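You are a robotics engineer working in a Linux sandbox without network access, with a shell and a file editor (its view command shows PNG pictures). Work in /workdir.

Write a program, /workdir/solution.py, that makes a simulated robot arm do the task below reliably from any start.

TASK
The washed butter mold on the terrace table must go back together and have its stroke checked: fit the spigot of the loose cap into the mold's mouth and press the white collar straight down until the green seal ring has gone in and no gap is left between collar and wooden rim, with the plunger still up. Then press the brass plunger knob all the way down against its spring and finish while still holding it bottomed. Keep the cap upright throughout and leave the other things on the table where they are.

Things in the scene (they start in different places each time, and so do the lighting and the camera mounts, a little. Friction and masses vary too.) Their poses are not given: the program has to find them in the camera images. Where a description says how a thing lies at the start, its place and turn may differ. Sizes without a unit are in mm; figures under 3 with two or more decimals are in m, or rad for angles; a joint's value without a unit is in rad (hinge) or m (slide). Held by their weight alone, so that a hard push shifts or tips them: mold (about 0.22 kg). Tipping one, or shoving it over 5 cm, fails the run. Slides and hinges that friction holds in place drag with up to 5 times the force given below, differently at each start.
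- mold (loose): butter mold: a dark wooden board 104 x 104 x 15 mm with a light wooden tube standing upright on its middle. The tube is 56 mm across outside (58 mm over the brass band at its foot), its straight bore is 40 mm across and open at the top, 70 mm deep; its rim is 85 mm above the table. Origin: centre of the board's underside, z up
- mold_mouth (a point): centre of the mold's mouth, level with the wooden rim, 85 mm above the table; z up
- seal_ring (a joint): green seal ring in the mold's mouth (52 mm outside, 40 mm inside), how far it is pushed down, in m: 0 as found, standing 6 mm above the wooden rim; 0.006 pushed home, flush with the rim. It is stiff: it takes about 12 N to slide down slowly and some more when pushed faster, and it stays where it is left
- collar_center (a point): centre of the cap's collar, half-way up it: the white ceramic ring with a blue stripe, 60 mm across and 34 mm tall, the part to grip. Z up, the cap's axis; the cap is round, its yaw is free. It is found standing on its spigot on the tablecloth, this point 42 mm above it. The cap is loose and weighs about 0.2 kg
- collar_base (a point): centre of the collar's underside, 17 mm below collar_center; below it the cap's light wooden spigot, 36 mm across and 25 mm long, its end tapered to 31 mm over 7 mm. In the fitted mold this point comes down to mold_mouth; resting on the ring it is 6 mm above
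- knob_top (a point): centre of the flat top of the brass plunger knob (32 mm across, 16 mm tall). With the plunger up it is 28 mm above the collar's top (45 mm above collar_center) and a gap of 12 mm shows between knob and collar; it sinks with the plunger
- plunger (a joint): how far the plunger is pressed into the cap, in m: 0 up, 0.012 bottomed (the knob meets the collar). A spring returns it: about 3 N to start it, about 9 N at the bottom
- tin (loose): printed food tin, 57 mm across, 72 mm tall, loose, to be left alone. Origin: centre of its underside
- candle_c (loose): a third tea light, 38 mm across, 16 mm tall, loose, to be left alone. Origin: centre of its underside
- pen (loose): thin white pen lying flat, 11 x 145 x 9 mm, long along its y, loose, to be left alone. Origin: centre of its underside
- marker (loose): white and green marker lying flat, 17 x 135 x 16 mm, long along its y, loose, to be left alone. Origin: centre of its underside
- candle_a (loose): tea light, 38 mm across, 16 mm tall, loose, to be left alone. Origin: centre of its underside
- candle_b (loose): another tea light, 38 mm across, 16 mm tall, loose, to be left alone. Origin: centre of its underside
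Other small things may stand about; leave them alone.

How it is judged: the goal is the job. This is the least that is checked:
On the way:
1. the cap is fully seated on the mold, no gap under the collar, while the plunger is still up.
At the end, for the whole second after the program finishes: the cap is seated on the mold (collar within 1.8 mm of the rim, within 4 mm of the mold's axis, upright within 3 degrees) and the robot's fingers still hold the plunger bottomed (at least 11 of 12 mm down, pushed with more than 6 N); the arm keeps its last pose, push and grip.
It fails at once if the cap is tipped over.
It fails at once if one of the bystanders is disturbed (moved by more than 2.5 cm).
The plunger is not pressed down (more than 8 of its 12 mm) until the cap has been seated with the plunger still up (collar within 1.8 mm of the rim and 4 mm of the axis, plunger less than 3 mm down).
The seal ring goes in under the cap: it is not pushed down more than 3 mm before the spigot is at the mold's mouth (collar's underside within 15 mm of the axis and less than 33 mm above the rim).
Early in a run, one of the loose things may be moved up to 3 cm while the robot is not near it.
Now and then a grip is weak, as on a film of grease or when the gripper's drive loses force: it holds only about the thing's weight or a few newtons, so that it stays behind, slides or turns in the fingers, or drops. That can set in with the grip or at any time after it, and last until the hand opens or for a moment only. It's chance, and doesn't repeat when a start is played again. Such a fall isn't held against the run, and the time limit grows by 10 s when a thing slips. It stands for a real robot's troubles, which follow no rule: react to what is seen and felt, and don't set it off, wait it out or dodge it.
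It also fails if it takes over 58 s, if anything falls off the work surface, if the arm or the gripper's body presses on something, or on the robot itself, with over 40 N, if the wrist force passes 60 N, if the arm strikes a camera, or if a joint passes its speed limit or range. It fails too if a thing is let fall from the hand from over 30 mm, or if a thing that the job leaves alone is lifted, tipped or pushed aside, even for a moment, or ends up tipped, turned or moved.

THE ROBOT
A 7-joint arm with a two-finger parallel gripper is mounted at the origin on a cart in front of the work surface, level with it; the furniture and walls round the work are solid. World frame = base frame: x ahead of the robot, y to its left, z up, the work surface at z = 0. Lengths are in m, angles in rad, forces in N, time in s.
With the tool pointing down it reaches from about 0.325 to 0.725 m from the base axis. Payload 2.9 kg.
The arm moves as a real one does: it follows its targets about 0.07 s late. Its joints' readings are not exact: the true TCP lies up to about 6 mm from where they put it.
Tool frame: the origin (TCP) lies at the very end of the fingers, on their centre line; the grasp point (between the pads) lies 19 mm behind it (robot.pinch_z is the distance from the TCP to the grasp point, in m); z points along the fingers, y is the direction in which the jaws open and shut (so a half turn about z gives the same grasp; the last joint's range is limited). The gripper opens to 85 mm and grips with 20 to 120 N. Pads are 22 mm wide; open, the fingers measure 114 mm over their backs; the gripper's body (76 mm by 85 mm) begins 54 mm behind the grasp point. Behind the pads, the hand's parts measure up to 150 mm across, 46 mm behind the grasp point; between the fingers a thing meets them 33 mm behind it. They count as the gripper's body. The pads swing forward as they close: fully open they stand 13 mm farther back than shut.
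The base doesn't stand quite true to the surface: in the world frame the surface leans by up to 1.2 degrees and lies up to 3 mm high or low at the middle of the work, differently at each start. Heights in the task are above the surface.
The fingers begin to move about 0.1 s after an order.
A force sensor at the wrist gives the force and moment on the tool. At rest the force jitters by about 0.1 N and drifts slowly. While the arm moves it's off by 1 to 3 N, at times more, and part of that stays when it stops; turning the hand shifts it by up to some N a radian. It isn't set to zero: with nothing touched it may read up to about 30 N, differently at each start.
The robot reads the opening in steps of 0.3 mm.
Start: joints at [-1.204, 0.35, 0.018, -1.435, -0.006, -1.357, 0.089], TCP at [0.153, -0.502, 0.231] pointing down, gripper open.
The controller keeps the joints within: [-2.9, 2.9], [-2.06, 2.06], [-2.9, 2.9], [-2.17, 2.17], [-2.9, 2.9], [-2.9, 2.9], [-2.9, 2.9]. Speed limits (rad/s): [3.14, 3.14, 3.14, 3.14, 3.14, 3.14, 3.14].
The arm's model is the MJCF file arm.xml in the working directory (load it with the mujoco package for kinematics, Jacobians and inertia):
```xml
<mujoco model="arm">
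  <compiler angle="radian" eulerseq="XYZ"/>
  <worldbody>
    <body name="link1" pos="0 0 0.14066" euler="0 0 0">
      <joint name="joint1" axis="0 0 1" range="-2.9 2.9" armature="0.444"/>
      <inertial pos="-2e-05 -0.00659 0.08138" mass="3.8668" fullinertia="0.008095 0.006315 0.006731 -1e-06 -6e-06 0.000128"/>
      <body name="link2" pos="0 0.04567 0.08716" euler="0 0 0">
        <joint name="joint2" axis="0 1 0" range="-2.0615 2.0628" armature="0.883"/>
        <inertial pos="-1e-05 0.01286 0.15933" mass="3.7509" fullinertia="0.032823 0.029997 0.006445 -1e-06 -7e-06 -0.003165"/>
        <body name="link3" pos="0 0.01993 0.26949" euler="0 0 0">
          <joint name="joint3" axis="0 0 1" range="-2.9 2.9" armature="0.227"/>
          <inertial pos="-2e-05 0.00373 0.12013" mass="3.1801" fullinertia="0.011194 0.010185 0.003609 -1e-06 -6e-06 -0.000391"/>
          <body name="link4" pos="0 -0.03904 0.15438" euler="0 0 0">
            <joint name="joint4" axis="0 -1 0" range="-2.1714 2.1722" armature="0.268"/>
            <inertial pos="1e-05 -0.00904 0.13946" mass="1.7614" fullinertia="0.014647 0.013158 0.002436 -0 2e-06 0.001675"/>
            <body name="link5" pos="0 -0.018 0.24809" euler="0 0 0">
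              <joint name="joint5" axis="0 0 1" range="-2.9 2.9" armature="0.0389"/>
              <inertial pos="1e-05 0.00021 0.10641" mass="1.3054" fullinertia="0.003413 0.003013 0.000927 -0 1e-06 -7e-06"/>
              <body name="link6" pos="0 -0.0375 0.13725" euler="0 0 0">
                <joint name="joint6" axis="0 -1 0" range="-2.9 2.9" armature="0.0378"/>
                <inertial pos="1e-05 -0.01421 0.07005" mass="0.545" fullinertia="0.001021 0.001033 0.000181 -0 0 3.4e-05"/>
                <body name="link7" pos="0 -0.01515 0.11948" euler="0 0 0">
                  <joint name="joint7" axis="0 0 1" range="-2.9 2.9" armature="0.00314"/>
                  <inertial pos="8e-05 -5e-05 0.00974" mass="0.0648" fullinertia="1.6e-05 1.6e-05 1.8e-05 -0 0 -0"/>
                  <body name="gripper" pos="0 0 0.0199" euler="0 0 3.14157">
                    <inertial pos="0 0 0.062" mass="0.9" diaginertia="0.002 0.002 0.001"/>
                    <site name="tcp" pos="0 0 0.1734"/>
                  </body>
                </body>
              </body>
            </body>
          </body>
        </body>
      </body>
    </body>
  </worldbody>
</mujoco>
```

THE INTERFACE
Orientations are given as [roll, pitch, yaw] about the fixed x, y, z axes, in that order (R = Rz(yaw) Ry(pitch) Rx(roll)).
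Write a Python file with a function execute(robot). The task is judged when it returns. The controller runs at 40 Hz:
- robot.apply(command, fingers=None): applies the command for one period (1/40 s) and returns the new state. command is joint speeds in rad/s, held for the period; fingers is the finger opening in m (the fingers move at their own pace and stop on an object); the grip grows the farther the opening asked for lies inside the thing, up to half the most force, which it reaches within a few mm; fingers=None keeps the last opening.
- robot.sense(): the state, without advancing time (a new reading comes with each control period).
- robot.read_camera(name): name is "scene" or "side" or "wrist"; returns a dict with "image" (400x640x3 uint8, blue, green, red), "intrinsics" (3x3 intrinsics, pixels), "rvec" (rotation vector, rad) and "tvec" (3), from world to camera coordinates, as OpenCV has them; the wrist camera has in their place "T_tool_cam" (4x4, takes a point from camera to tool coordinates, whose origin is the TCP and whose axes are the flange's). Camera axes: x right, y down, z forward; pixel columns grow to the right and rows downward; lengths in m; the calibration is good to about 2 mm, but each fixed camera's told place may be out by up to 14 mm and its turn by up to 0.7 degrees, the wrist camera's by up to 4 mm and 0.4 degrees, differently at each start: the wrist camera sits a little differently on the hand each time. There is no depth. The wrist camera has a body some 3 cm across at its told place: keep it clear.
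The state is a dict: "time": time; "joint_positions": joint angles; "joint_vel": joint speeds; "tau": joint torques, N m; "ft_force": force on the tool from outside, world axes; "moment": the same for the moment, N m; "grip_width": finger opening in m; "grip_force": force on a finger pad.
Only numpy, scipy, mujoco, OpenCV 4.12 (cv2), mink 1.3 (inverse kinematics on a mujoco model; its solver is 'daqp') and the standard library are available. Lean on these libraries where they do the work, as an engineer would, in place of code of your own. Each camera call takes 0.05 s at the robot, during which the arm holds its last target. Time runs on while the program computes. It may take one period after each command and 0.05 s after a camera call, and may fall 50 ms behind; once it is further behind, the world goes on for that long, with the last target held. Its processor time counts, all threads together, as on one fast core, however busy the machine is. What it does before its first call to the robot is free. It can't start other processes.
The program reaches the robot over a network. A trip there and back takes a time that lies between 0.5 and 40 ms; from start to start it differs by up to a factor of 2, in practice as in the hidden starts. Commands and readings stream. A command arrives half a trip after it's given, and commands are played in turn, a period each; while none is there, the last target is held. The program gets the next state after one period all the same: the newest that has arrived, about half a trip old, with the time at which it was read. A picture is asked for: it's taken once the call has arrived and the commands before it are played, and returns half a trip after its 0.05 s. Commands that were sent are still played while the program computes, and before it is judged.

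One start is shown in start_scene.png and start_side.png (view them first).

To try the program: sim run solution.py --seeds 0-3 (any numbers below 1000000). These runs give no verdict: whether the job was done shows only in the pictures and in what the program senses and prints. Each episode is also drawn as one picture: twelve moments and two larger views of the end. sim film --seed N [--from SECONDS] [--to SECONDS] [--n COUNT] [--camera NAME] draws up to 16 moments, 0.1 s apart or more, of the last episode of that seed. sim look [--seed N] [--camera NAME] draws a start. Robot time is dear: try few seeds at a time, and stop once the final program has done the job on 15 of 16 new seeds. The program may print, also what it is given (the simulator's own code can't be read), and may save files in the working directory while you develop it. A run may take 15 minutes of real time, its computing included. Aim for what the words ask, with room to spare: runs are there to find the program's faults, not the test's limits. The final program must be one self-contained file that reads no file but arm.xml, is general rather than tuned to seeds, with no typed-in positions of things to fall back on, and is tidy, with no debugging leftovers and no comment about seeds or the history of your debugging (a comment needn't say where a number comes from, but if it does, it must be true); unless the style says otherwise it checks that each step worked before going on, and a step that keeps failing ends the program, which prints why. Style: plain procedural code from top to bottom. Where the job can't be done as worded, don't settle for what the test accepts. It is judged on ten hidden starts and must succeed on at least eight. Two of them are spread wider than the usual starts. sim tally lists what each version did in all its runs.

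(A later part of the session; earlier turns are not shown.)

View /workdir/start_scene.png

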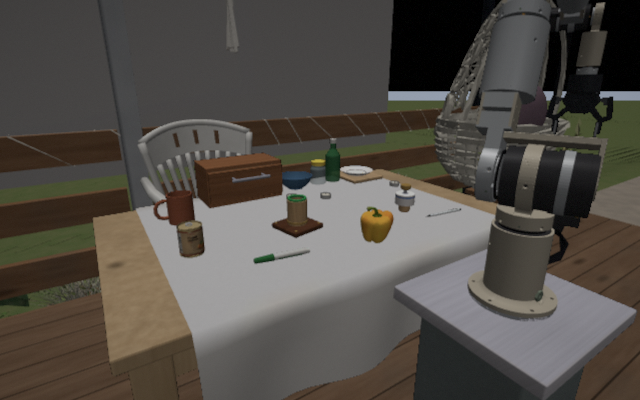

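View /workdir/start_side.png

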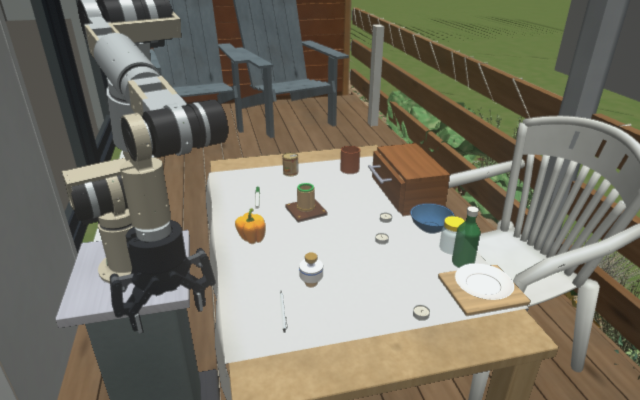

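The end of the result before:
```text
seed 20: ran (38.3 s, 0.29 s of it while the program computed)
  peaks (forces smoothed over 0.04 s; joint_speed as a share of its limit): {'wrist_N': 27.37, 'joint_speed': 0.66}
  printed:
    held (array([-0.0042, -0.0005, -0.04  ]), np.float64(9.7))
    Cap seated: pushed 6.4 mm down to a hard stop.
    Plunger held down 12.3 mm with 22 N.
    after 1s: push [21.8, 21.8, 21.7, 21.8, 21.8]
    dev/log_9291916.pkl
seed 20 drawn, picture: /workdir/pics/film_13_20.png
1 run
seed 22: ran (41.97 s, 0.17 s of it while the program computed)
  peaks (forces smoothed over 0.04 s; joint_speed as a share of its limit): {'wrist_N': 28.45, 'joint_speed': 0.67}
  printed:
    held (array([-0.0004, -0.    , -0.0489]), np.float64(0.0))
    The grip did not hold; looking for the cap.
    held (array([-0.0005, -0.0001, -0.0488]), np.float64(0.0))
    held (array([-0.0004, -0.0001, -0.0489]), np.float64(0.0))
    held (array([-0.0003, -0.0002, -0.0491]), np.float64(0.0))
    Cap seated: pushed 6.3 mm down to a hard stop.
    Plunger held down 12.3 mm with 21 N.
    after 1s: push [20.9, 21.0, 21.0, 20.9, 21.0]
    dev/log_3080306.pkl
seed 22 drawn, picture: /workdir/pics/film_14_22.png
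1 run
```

```bash
cd /workdir; cat solution.py; awk 'length>120' solution.py
```

```text
"""Fit the cap on the butter mold, seat it, then hold the plunger bottomed.

The wrist camera finds two circles of known size: the top of the brass knob and
the green seal ring. The cap is carried by its collar and let go on the ring.
The fingertips then straddle the knob to push the collar home, and last they
close and push the knob down.
"""
from types import SimpleNamespace

import cv2
import mink
import mujoco
import numpy as np
from scipy.ndimage import map_coordinates, maximum_filter
from scipy.optimize import least_squares
from scipy.spatial.transform import Rotation

DT = 1 / 40
UP = np.array([0.0, 0.0, 1.0])

# The parts, in m.
KNOB_RADIUS = 0.0152        # of the bright top face, as the camera sees it
KNOB_WALL = 0.008           # height of its side wall, likewise
KNOB_HEIGHT = 0.087         # above the table, with the cap standing on its spigot
KNOB_TO_COLLAR_TOP = 0.028
KNOB_TO_STRIPE = 0.033
STRIPE_RADIUS = 0.0293
SPIGOT_LENGTH = 0.025
RING_RADIUS = 0.023         # of the ring's centre line
RING_HEIGHT = 0.089         # of that line above the table
RING_TO_KNOB = 0.066        # from that line up to the knob's top, with the collar resting on the ring
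RING_STROKE = 0.006
PLUNGER_STROKE = 0.012

# Finger openings and hand heights, in m.
OPEN = 0.085
GRIP = 0.050
STRADDLE = 0.041
SHUT = 0.006
GRIP_DEPTH = 0.050          # TCP below the knob's top
HOVER = 0.035               # TCP above the knob's top
TEST_LIFT = 0.010
CARRY_LIFT = 0.120

# Forces, in N.
FIRM_GRIP = 20.0
TOUCH = 4.0
MOST_PUSH = 50.0
HOLD_PUSH = 18.0


def fail(reason):
    raise RuntimeError(reason)


# ---------------------------------------------------------------- motion

def connect(robot):
    model = mujoco.MjModel.from_xml_path("arm.xml")
    arm = SimpleNamespace(robot=robot, target=mink.Configuration(model), actual=mink.Configuration(model),
                          camera_shift=np.zeros(3), force_zero=0.0)
    arm.reach = mink.FrameTask("tcp", "site", position_cost=1.0, orientation_cost=0.5)
    arm.posture = mink.PostureTask(model, cost=[0, 0, 0.005, 0, 0, 0, 0])
    arm.posture.set_target(np.zeros(model.nq))
    arm.limits = [mink.ConfigurationLimit(model, min_distance_from_limits=0.04),
                  mink.VelocityLimit(model, {model.joint(i).name: 2.2 for i in range(model.njnt)})]
    arm.state = robot.sense()
    arm.target.update(np.array(arm.state["joint_positions"]))
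    return arm


def target_pose(arm):
    return arm.target.get_transform_frame_to_world("tcp", "site").as_matrix()


def measured_pose(arm):
    arm.actual.update(np.array(arm.state["joint_positions"]))
    return arm.actual.get_transform_frame_to_world("tcp", "site").as_matrix()


def hand_pose(position, yaw, pitch=0.0):
    """The hand pointing down, its camera on the side given by yaw."""
    pose = np.eye(4)
    pose[:3, :3] = Rotation.from_euler("xyz", [np.pi, pitch, yaw]).as_matrix()
    pose[:3, 3] = position
    return pose


def raised(pose, height):
    pose = pose.copy()
    pose[2, 3] += height
    return pose


def heading(yaw):
    return np.array([np.cos(yaw), np.sin(yaw), 0.0])


def bearing(point):
    return np.arctan2(point[1], point[0])


def step(arm, pose, fingers=None):
    """One control period towards a pose."""
    arm.reach.set_target(mink.SE3.from_matrix(pose))
    speeds = mink.solve_ik(arm.target, [arm.reach, arm.posture], DT, "daqp", damping=1e-5, limits=arm.limits)
    arm.target.integrate_inplace(speeds, DT)
    arm.state = arm.robot.apply(speeds, fingers)


def hold(arm, seconds, fingers=None):
    states = []
    for _ in range(round(seconds / DT)):
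        arm.state = arm.robot.apply(np.zeros(7), fingers)
        states.append(arm.state)
    return states


def move(arm, goal, speed=0.25, fingers=None, as_long_as=None):
    """A straight minimum-jerk move at the given mean speed; False if `as_long_as` cut it short."""
    start = target_pose(arm)
    turn = Rotation.from_matrix(goal[:3, :3] @ start[:3, :3].T).as_rotvec()
    shift = goal[:3, 3] - start[:3, 3]
    distance = np.linalg.norm(shift)
    seconds = max(distance / speed, np.linalg.norm(turn) / 1.1, 2.6 * np.sqrt(distance), 0.2)
    for t in np.linspace(0, 1, int(seconds / DT) + 1)[1:]:
        s = t**3 * (10 - 15 * t + 6 * t**2)
        pose = np.eye(4)
        pose[:3, :3] = Rotation.from_rotvec(s * turn).as_matrix() @ start[:3, :3]
        pose[:3, 3] = start[:3, 3] + s * shift
        step(arm, pose, fingers)
        if as_long_as is not None and not as_long_as(arm):
            return False
    return True


def synchronise(arm):
    """Let the arm come to rest in free air and take its joint readings as the current target."""
    states = hold(arm, 1.0)
    arm.target.update(np.mean([s["joint_positions"] for s in states[-6:]], axis=0))


def tare(arm, seconds=0.25):
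    arm.force_zero = np.mean([s["ft_force"][2] for s in hold(arm, seconds)[-5:]])


def push_force(arm):
    return arm.state["ft_force"][2] - arm.force_zero


def height(arm):
    return measured_pose(arm)[2, 3]


def descend(arm, lowest, speed, force):
    """Go straight down until the push reaches `force` (True) or the TCP reaches `lowest` (False)."""
    pose = target_pose(arm)
    while push_force(arm) < force:
        if height(arm) < lowest or pose[2, 3] < lowest - 0.020:
            return False
        pose = raised(pose, -speed * DT)
        step(arm, pose)
    return True


# ---------------------------------------------------------------- vision

def look(arm, wait=0.3):
    """A wrist picture, scaled so that the tablecloth is about 1 in each colour, with its pose."""
    hold(arm, wait)
    before = measured_pose(arm)
    shot = arm.robot.read_camera("wrist")
    hold(arm, DT)
    hand = measured_pose(arm)
    hand[:3, 3] = (hand[:3, 3] + before[:3, 3]) / 2
    mount = np.array(shot["T_tool_cam"], dtype=float)
    mount[:3, 3] += arm.camera_shift
    image = shot["image"].astype(np.float32)
    cloth = np.percentile(image[:250:4, ::4].reshape(-1, 3), 75, axis=0).astype(np.float32)
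    return SimpleNamespace(image=image / cloth, intrinsics=np.array(shot["intrinsics"]), hand=hand, camera=hand @ mount)


def sample(view, picture, points):
    """A picture's values where world points appear in it; NaN outside it."""
    local = (points - view.camera[:3, 3]) @ view.camera[:3, :3]
    pixels = (local @ view.intrinsics.T)[..., :2] / local[..., 2:]
    return map_coordinates(picture, [pixels[..., 1], pixels[..., 0]], order=1, cval=np.nan)


def best_matches(view, colour, centre, span, inner, outer):
    """The places on the level plane round `centre` that look most like a coloured annulus."""
    cell = 0.002
    ticks = np.arange(-span - 0.04, span + 0.04, cell)
    grid = centre + np.stack([*np.meshgrid(ticks, ticks), np.zeros((len(ticks), len(ticks)))], axis=-1)
    radius = cell * np.hypot(*np.mgrid[-18:19, -18:19])
    inside = (radius >= inner) & (radius <= outer)
    around = ~inside & (radius >= inner - 0.007) & (radius <= outer + 0.007)
    plan = np.clip(np.nan_to_num(sample(view, colour, grid)), 0, 0.2)
    score = cv2.filter2D(plan, -1, inside / inside.sum() - around / around.sum())
    peaks = (score == maximum_filter(score, 11)) & (score > 0.04)
    return grid[peaks][np.argsort(-score[peaks])[:10]]


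def knob_edge(profiles, radii):
    """On each spoke, the radius at which the brass ends; 0 where there is no brass."""
    level = np.median(profiles[:, radii < 0.010])
    brass = profiles > 0.55 * level
    return np.where(brass[:, 0] & (level > 0.11), radii[np.argmin(brass, axis=1)] - 1e-4, 0.0)


def ring_middle(profiles, radii):
    """On each spoke, the radius of the middle of the green; 0 where there is no green."""
    peak = profiles.max(axis=1, keepdims=True)
    weights = np.clip(profiles - 0.5 * peak, 1e-9, None)
    return np.where(peak[:, 0] > 0.06, weights @ radii / weights.sum(axis=1), 0.0)


def outline_misses(circle, points, sight, wall):
    """How far points in a cylinder's top plane lie outside its outline, for an eye at `sight` from the top.

    `circle` is the top's x, y and radius; `wall` is the cylinder's height.
    """
    shrink = np.linspace(0, wall / (sight[2] + wall), 6)
    centres = circle[:2] + np.outer(shrink, sight[:2] - circle[:2])
    return np.min(np.linalg.norm(points[:, None] - centres, axis=2) - circle[2] * (1 - shrink), axis=1)


def fit_circle(view, colour, centre, radius, trace, walls):
    """The centre of a level circle of known radius, traced along spokes; None if it is not one.

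    Sunlight can make the wall under a circle look like its top, so each wall height in `walls` is tried.
    """
    angles = np.linspace(0, 2 * np.pi, 72, endpoint=False)
    spokes = np.c_[np.cos(angles), np.sin(angles), np.zeros(len(angles))]
    radii = np.arange(radius - 0.011, radius + 0.011, 0.0002)
    eye = view.camera[:3, 3]
    for _ in range(2):
        found = trace(np.nan_to_num(sample(view, colour, centre + spokes[:, None] * radii[:, None])), radii)
        points_mm = 1e3 * (spokes[:, :2] * found[:, None])[found > radii[0]]
        if len(points_mm) < 0.6 * len(angles):
            return None
        sight = eye - centre
        fits = [least_squares(outline_misses, [0.0, 0.0, 1e3 * radius], loss="cauchy", f_scale=0.3, max_nfev=25,
                              args=(points_mm, 1e3 * sight, 1e3 * wall)) for wall in walls]
        fit = min(fits, key=lambda f: f.cost)
        scale = 1e3 * radius / fit.x[2]
        if not 0.6 < scale < 1.6:
            return None
        centre = eye + (np.r_[fit.x[:2] / 1e3, 0] - sight) * scale
    tolerance_mm = 0.5 + 1.2 * np.linalg.norm(centre - eye)
    return centre if np.sum(np.abs(fit.fun) < tolerance_mm) > 0.6 * len(angles) else None


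def plausible(view, centre, near):
    """Whether a circle was found at about the expected height; the farther from the camera, the rougher."""
    return centre is not None and abs(centre[2] - near[2]) < 0.02 + 0.1 * (view.camera[2, 3] - near[2])


def find_knob(view, near, span=0.03):
    blue, green, red = cv2.split(view.image)
    brass = np.minimum(red, green) - blue
    for guess in best_matches(view, brass, near, span, 0.0, KNOB_RADIUS):
        knob = fit_circle(view, brass, guess, KNOB_RADIUS, knob_edge, (0.0, KNOB_WALL))
        if plausible(view, knob, near):
            return knob
    return None


def find_ring(view, near, span):
    blue, green, red = cv2.split(view.image)
    greenness = green - np.maximum(red, blue)
    for guess in best_matches(view, greenness, near, span, RING_RADIUS - 0.003, RING_RADIUS + 0.003):
        ring = fit_circle(view, greenness, guess, RING_RADIUS, ring_middle, (0.0,))
        if plausible(view, ring, near):
            return ring
    return None


def at_height(view, point, z):
    """The point at height z on the line of sight to `point`; None for None."""
    eye = view.camera[:3, 3]
    return None if point is None else eye + (point - eye) * (z - eye[2]) / (point[2] - eye[2])


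def clearest_yaw(view, knob):
    """The hand's yaw that puts the open fingers over the barest cloth beside the cap."""
    brightest, darkest = view.image.max(axis=2), view.image.min(axis=2)
    cluttered = ((darkest < 0.55) | (brightest - darkest > 0.2)).astype(np.float32)
    fingers = np.array([[x, side * y, z] for x in (-0.025, -0.012, 0, 0.012, 0.025) for side in (-1, 1)
                        for y in (0.045, 0.055, 0.065, 0.075, 0.085) for z in (-0.04, -0.02, 0)])
    turns = np.radians(np.arange(-75, 76, 15))
    costs = [np.nan_to_num(sample(view, cluttered, knob + Rotation.from_euler("z", bearing(knob) + turn).apply(fingers))).mean()
             + 0.01 * abs(turn) for turn in turns]
    return bearing(knob) + turns[np.argmin(costs)]


def stripe_offset(view, knob):
    """How far along x the collar's blue stripe lies from where an upright cap would have it; None if unseen."""
    blue, green, red = cv2.split(view.image)
    offsets = np.arange(-0.012, 0.012, 0.0002)
    arc = knob - KNOB_TO_STRIPE * UP + STRIPE_RADIUS * np.array([heading(a) for a in np.linspace(-0.4, 0.4, 9)])
    profile = np.nan_to_num(sample(view, blue - (red + green) / 2, arc[:, None] + np.outer(offsets, heading(0)))).mean(axis=0)
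    if profile.max() < 0.05:
        return None
    return np.average(offsets, weights=np.clip(profile - 0.5 * profile.max(), 0, None))


def measure_held_cap(view, near, pitch):
    """The knob's place in the hand and the stripe's offset, taking the cap as upright with the hand at `pitch`."""
    hand = hand_pose(np.zeros(3), 0.0, pitch)
    levelled = SimpleNamespace(image=view.image, intrinsics=view.intrinsics,
                               camera=hand @ np.linalg.inv(view.hand) @ view.camera)
    knob = find_knob(levelled, hand[:3, :3] @ near)
    stripe = None if knob is None else stripe_offset(levelled, knob)
    return None if stripe is None else SimpleNamespace(knob=knob @ hand[:3, :3], stripe=stripe, pitch=pitch)


def find_held_cap(view, gripped):
    """How the cap lies in the hand, given how it lay when gripped upright; None if there is no cap."""
    for pitch in (0.0, 0.2, -0.2, 0.45, -0.45):
        for _ in range(6):
            held = measure_held_cap(view, gripped.knob, pitch)
            if held is None:
                break
            turn = (held.stripe - gripped.stripe) / KNOB_TO_STRIPE
            if abs(turn) < (0.035 if pitch == 0 else 0.005):
                return held
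            pitch += turn
    return None


# ---------------------------------------------------------------- the job

def survey(arm, ring=None):
    """Look over the table from above for the knob and, unless it is known, the ring."""
    knob = None
    for yaw in (0.0, 0.45, -0.45):
        move(arm, hand_pose(0.46 * heading(yaw) + 0.34 * UP, yaw, -0.2), 0.35, OPEN)
        synchronise(arm)
        view = look(arm, 0)
        below = view.camera[:3, 3] * [1, 1, 0]
        if knob is None:
            knob = at_height(view, find_knob(view, below + KNOB_HEIGHT * UP, 0.4), KNOB_HEIGHT)
        if ring is None:
            ring = at_height(view, find_ring(view, below + RING_HEIGHT * UP, 0.4), RING_HEIGHT)
        if knob is not None and ring is not None:
            return knob, ring
    fail("no upright cap is to be seen" if knob is None else "the mold is not to be seen")


def see_knob(arm, near, wait=0.3):
    """Where the knob is now, and the view that shows it."""
    for _ in range(3):
        view = look(arm, wait)
        knob = find_knob(view, near, 0.05)
        if knob is not None:
            return knob, view
    fail("the cap is not upright where it should be")


def inspect_cap(arm, knob):
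    """Look straight down on the cap. The knob's place and a yaw that keeps the fingers off its neighbours."""
    move(arm, hand_pose(knob - 0.045 * heading(bearing(knob)) + 0.10 * UP, bearing(knob)))
    knob, view = see_knob(arm, knob)
    return knob, clearest_yaw(view, knob)


def calibrate_camera(arm, knob, yaw):
    """Two views of the knob a quarter turn apart show how far the camera sits from its told place."""
    across = yaw - np.copysign(np.pi / 2, yaw - bearing(knob))
    for _ in range(3):
        move(arm, hand_pose(knob + HOVER * UP, across))
        first, first_view = see_knob(arm, knob)
        move(arm, hand_pose(knob + HOVER * UP, yaw))
        synchronise(arm)
        second, second_view = see_knob(arm, first, 0)
        error = np.linalg.solve((first_view.hand - second_view.hand)[:2, :2], (first - second)[:2])
        stayed_put = np.linalg.norm((second - knob)[:2]) < 0.006
        knob = second
        if stayed_put and np.linalg.norm(error) < 0.009:
            arm.camera_shift[:2] -= error
            return second - second_view.hand[:3, :2] @ error
    fail("the views of the cap do not agree")


def holds_collar(arm):
    return 0.052 < arm.state["grip_width"] < 0.064


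def pose_to_set(knob, yaw, held):
    """The hand's pose that has the held cap upright with its knob at `knob`."""
    pose = hand_pose(knob, yaw, held.pitch)
    pose[:3, 3] -= pose[:3, :3] @ held.knob
    return pose


def pick_cap(arm, knob, yaw):
    """Grip the collar and lift the cap. How it lies in the hand, or None with the cap left on the table."""
    move(arm, hand_pose(knob + HOVER * UP, yaw))
    move(arm, hand_pose(knob - (GRIP_DEPTH - 0.012) * UP, yaw), 0.08)
    knob, _ = see_knob(arm, knob, 0.2)
    grip = hand_pose(knob - GRIP_DEPTH * UP, yaw)
    move(arm, grip, 0.03)
    hold(arm, 0.2)
    hold(arm, 0.5, GRIP)
    gripped = measure_held_cap(look(arm, 0), -GRIP_DEPTH * UP, 0.0)
    if gripped is None or not holds_collar(arm) or arm.state["grip_force"] < FIRM_GRIP:
        return None
    for lift in (TEST_LIFT, CARRY_LIFT):
        if not move(arm, raised(grip, lift), 0.12, as_long_as=holds_collar):
            return None
        held = find_held_cap(look(arm, 0.25), gripped)
        if held is None or np.linalg.norm(held.knob - gripped.knob) > 0.0035 or arm.state["grip_force"] < FIRM_GRIP:
            down = pose_to_set(knob, yaw, held or gripped)
            move(arm, raised(down, min(0.006, height(arm) - down[2, 3])), 0.12, as_long_as=holds_collar)
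            tare(arm)
            if holds_collar(arm):
                descend(arm, down[2, 3] - 0.001, 0.015, TOUCH)
            return None
    return gripped


def place_cap(arm, ring, gripped):
    """Carry the cap over and lower its spigot into the mouth. The ring's place, and whether the cap rests on it."""
    yaw = bearing(ring)
    beside = hand_pose(ring * [1, 1, 0] - 0.06 * heading(yaw) + target_pose(arm)[2, 3] * UP, yaw)
    nudge = 0.0
    for _ in range(4):
        if not move(arm, beside, 0.2, as_long_as=holds_collar):
            return ring, False
        view = look(arm, 0.5)
        seen, held = find_ring(view, ring, 0.05), find_held_cap(view, gripped)
        if not holds_collar(arm):
            return ring, False
        if seen is None or held is None:
            beside[:3, 3] -= 0.02 * heading(yaw)
            continue
        ring = seen
        rest = pose_to_set(ring + RING_TO_KNOB * UP + nudge * heading(yaw), yaw, held)
        above = raised(rest, SPIGOT_LENGTH + 0.016)
        if not move(arm, above, 0.1, as_long_as=holds_collar):
            return ring, False
        tare(arm, 0.5)
        if not holds_collar(arm):
            return ring, False
        free = arm.state["ft_force"]
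        if not descend(arm, rest[2, 3] + 0.008, 0.02, TOUCH):
            descend(arm, rest[2, 3] - 0.006, 0.008, TOUCH)
        if rests_on_ring(arm, ring):
            return ring, True
        print("The spigot did not go in; aiming again.")
        # The pads centre the cap sideways, so a miss lies along them: follow the taper's push, then try the other way.
        nudge = -nudge if nudge else np.copysign(0.0035, (arm.state["ft_force"] - free) @ heading(yaw))
        move(arm, raised(above, 0.010), 0.05)
    fail("the spigot does not go into the mouth")


def rests_on_ring(arm, ring):
    resting = ring + RING_TO_KNOB * UP
    knob = find_knob(look(arm, 0.1), resting)
    return knob is not None and np.linalg.norm((knob - resting)[:2]) < 0.008 and -0.012 < knob[2] - resting[2] < 0.007


def fit_cap(arm):
    """Get the cap from the table on to the ring, gripping again whenever it slips. The ring's place."""
    knob, ring = survey(arm)
    knob, yaw = inspect_cap(arm, knob)
    knob = calibrate_camera(arm, knob, yaw)
    for _ in range(4):
        gripped = pick_cap(arm, knob, yaw)
        if gripped is not None:
            ring, placed = place_cap(arm, ring, gripped)
            if placed:
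                return ring
        print("The grip did not hold; looking for the cap.")
        hold(arm, 0.5, OPEN)
        move(arm, raised(target_pose(arm), max(0.0, knob[2] + HOVER - height(arm))), 0.15)
        if gripped is not None and rests_on_ring(arm, ring):
            return ring
        seen = find_knob(look(arm), knob, 0.08)
        if seen is None or np.linalg.norm(seen - knob) > 0.010:
            seen, yaw = inspect_cap(arm, survey(arm, ring)[0] if seen is None else seen)
        knob = seen
    fail("the cap keeps slipping")


def push_collar(arm, lowest):
    """Push the collar down to a hard stop. How far it went, or None if it was missed or nothing stopped it."""
    tare(arm)
    if not descend(arm, lowest, 0.012, TOUCH):
        return None
    touched = height(arm)
    descend(arm, touched - RING_STROKE / 2, 0.006, MOST_PUSH)
    drag = push_force(arm)
    if not descend(arm, touched - 2 * RING_STROKE, 0.006, min(drag + 16, MOST_PUSH)):
        return None
    descend(arm, touched - RING_STROKE + 0.0005, 0.006, MOST_PUSH)
    hold(arm, 0.2)
    return touched - height(arm)


def seat_cap(arm, ring):
    """Push the collar home with a fingertip on each side of the knob. The knob's place."""
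    hold(arm, 0.5, OPEN)
    knob, _ = see_knob(arm, ring + RING_TO_KNOB * UP, 0)
    unseated = max(knob[2], ring[2] + RING_TO_KNOB)
    for _ in range(2):
        clear = hand_pose(knob - (KNOB_TO_COLLAR_TOP - 0.008) * UP, bearing(ring))
        move(arm, clear, fingers=OPEN)
        hold(arm, 0.4, STRADDLE)
        travel = push_collar(arm, clear[2, 3] - 0.022)
        move(arm, clear, 0.04)
        knob, _ = see_knob(arm, knob)
        # A cap that dropped in has sunk the ring part of the way itself, so its height over the mold counts too.
        if travel is not None and (travel > RING_STROKE - 0.001 or unseated - knob[2] > RING_STROKE - 0.002):
            print(f"Cap seated: pushed {1e3 * travel:.1f} mm down to a hard stop.")
            return knob
    fail("a gap stays under the collar")


def press_plunger(arm, knob):
    """Push the knob to the end of its stroke with the shut fingers and stay there."""
    above = hand_pose(knob + 0.010 * UP, bearing(knob))
    for _ in range(2):
        move(arm, above)
        hold(arm, 0.4, SHUT)
        tare(arm)
        if not descend(arm, knob[2] - 0.012, 0.012, 2.5):
            continue
        touched = height(arm)
        bottomed = descend(arm, touched - PLUNGER_STROKE - 0.005, 0.008, HOLD_PUSH)
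        hold(arm, 0.5)
        stroke = touched - height(arm)
        if bottomed and stroke > PLUNGER_STROKE - 0.003 and push_force(arm) > 0.75 * HOLD_PUSH:
            print(f"Plunger held down {1e3 * stroke:.1f} mm with {push_force(arm):.0f} N.")
            return
    fail("the plunger does not go to the bottom")


def execute(robot):
    arm = connect(robot)
    try:
        ring = fit_cap(arm)
        knob = seat_cap(arm, ring)
        press_plunger(arm, knob)
    except RuntimeError as reason:
        print(f"Stopped: {reason}.")
    costs = [np.nan_to_num(sample(view, cluttered, knob + Rotation.from_euler("z", bearing(knob) + turn).apply(fingers))).mean()
    profile = np.nan_to_num(sample(view, blue - (red + green) / 2, arc[:, None] + np.outer(offsets, heading(0)))).mean(axis=0)
```

```bash
cd /workdir; python - <<'E'
s=open('solution.py').read()
def rep(a,b):
    global s
    assert s.count(a)==1,a
    s=s.replace(a,b)
def between(a,b,new):
    global s
    i=s.index(a); j=s.index(b,i); s=s[:i]+new+s[j:]
between("    costs = [np.nan","    return bearing(knob) + turns",'''    costs = []
    for turn in turns:
        points = knob + Rotation.from_euler("z", bearing(knob) + turn).apply(fingers)
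        costs.append(np.nan_to_num(sample(view, cluttered, points)).mean() + 0.01 * abs(turn))
''')
between("    profile = np.nan_to_num(sample(view, blue","    if profile.max()",'''    points = arc[:, None] + np.outer(offsets, heading(0))
    profile = np.nan_to_num(sample(view, blue - (red + green) / 2, points)).mean(axis=0)
''')
rep('''bearing(knob))
    for _ in range(2):''','''bearing(knob))
    for _ in range(3):''')
rep('''def raised(pose, height):
    pose = pose.copy()
    pose[2, 3] += height''','''def raised(pose, rise):
    pose = pose.copy()
    pose[2, 3] += rise''')
rep("How it lies in the hand, or None with the cap left on the table.","How it lay in the hand when gripped, or None if the grip did not hold.")
rep('''            down = pose_to_set''','''            # The cap is slipping: stand it back on the table before letting go.
            down = pose_to_set''')
rep('''        if travel is not None and (travel > RING_STROKE - 0.001 or unseated - knob[2] > RING_STROKE - 0.002):''','''        sunk = unseated - knob[2]
        if travel is not None and sunk > (0.002 if travel > RING_STROKE - 0.001 else RING_STROKE - 0.002):''')
rep("        # A cap that dropped in has sunk the ring part of the way itself, so its height over the mold counts too.\n","        # A cap that dropped in has sunk the ring part of the way itself; after a short push the camera must show more.\n")
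open('solution.py','w').write(s)
E
awk 'length>120' solution.py
cat > dev/t.py <<'E'
import sys; sys.path.insert(0,'.')
from solution import *
q0=np.array([-1.204, 0.35, 0.018, -1.435, -0.006, -1.357, 0.089])
for r,b in ((.33,.6),(.35,-.3),(.70,.5),(.72,-.4)):
    st={'joint_positions':q0}; arm=connect(SimpleNamespace(sense=lambda:st,apply=lambda *a:st)); p=r*heading(b); out=[]
    for g in (hand_pose([.46,0,.34],0,-.2),hand_pose(p-.045*heading(b)+.187*UP,b),hand_pose(p+.122*UP,b-1.57),hand_pose(p+.122*UP,b),hand_pose(p+.037*UP,b),hand_pose(p+.157*UP,b),hand_pose(p-.06*heading(b)+.157*UP,b),hand_pose(p+.11*UP,b)):
        move(arm,g); T=target_pose(arm); out.append((round(1e3*float(np.linalg.norm((T-g)[:3,3])),1),round(float(np.degrees(np.linalg.norm((T-g)[:3,2]))),1),round(float(arm.target.q[3]),2)))
    print(r,out)
E
python dev/t.py; sim run solution.py --seeds 100-107
```

```text
0.33 [(0.0, 0.0, -1.56), (0.0, 0.0, -2.13), (0.0, 0.0, -2.13), (0.0, 0.0, -2.13), (0.2, 0.0, -2.13), (0.0, 0.0, -2.09), (4.1, 0.3, -2.13), (0.1, 0.0, -2.13)]
0.35 [(0.0, 0.0, -1.56), (0.0, 0.0, -2.09), (0.0, 0.0, -2.1), (0.0, 0.0, -2.1), (0.1, 0.0, -2.13), (0.0, 0.0, -2.04), (0.2, 0.0, -2.13), (0.0, 0.0, -2.12)]
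0.7 [(0.0, 0.0, -1.56), (0.0, 0.0, -1.01), (0.0, 0.0, -0.9), (0.0, 0.0, -0.9), (0.0, 0.0, -1.01), (0.0, 0.0, -0.84), (0.0, 0.0, -1.13), (0.0, 0.0, -0.92)]
0.72 [(0.0, 0.0, -1.56), (0.0, 0.0, -0.91), (0.0, 0.0, -0.78), (0.0, 0.0, -0.78), (0.0, 0.0, -0.9), (0.0, 0.0, -0.71), (0.0, 0.0, -1.04), (0.0, 0.0, -0.81)]
seed 100: ran (31.15 s, 0.12 s of it while the program computed)
  peaks (forces smoothed over 0.04 s; joint_speed as a share of its limit): {'wrist_N': 28.32, 'joint_speed': 0.66}
  printed:
    Cap seated: pushed 6.3 mm down to a hard stop.
    Plunger held down 12.3 mm with 21 N.
seed 101: ran (31.93 s, 0.17 s of it while the program computed)
  peaks (forces smoothed over 0.04 s; joint_speed as a share of its limit): {'wrist_N': 29.52, 'joint_speed': 0.66}
  printed:
    Cap seated: pushed 6.3 mm down to a hard stop.
    Plunger held down 12.2 mm with 21 N.
seed 102: ran (26.91 s, 0.16 s of it while the program computed)
  peaks (forces smoothed over 0.04 s; joint_speed as a share of its limit): {'wrist_N': 10.53, 'joint_speed': 0.66}
  printed:
    The grip did not hold; looking for the cap.
    The grip did not hold; looking for the cap.
    The grip did not hold; looking for the cap.
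    The grip did not hold; looking for the cap.
    Stopped: the cap keeps slipping.
seed 103: ran (31.28 s, 0.1 s of it while the program computed)
  peaks (forces smoothed over 0.04 s; joint_speed as a share of its limit): {'wrist_N': 27.98, 'joint_speed': 0.66}
  printed:
    Cap seated: pushed 6.3 mm down to a hard stop.
    Plunger held down 12.2 mm with 20 N.
seed 104: ran (35.68 s, 0.12 s of it while the program computed)
  peaks (forces smoothed over 0.04 s; joint_speed as a share of its limit): {'wrist_N': 29.24, 'joint_speed': 0.66}
  printed:
    The grip did not hold; looking for the cap.
    Cap seated: pushed 6.4 mm down to a hard stop.
    Plunger held down 12.4 mm with 20 N.
seed 105: ran (30.92 s, 0.23 s of it while the program computed)
  peaks (forces smoothed over 0.04 s; joint_speed as a share of its limit): {'wrist_N': 29.35, 'joint_speed': 0.66}
  printed:
    Cap seated: pushed 6.3 mm down to a hard stop.
    Plunger held down 12.2 mm with 20 N.
seed 106: ran (32.15 s, 0.28 s of it while the program computed)
  peaks (forces smoothed over 0.04 s; joint_speed as a share of its limit): {'wrist_N': 29.48, 'joint_speed': 0.66}
  printed:
    Cap seated: pushed 6.4 mm down to a hard stop.
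    Plunger held down 12.4 mm with 21 N.
seed 107: ran (40.73 s, 0.52 s of it while the program computed)
  peaks (forces smoothed over 0.04 s; joint_speed as a share of its limit): {'wrist_N': 10.67, 'joint_speed': 0.66}
  printed:
    The grip did not hold; looking for the cap.
    The grip did not hold; looking for the cap.
    The grip did not hold; looking for the cap.
    The grip did not hold; looking for the cap.
    Stopped: the cap keeps slipping.
seed 100 drawn, picture: /workdir/pics/film_22_100.png
seed 101 drawn, picture: /workdir/pics/film_22_101.png
seed 102 drawn, picture: /workdir/pics/film_22_102.png
seed 103 drawn, picture: /workdir/pics/film_22_103.png
seed 104 drawn, picture: /workdir/pics/film_22_104.png
seed 105 drawn, picture: /workdir/pics/film_22_105.png
seed 106 drawn, picture: /workdir/pics/film_22_106.png
seed 107 drawn, picture: /workdir/pics/film_22_107.png
8 run
```

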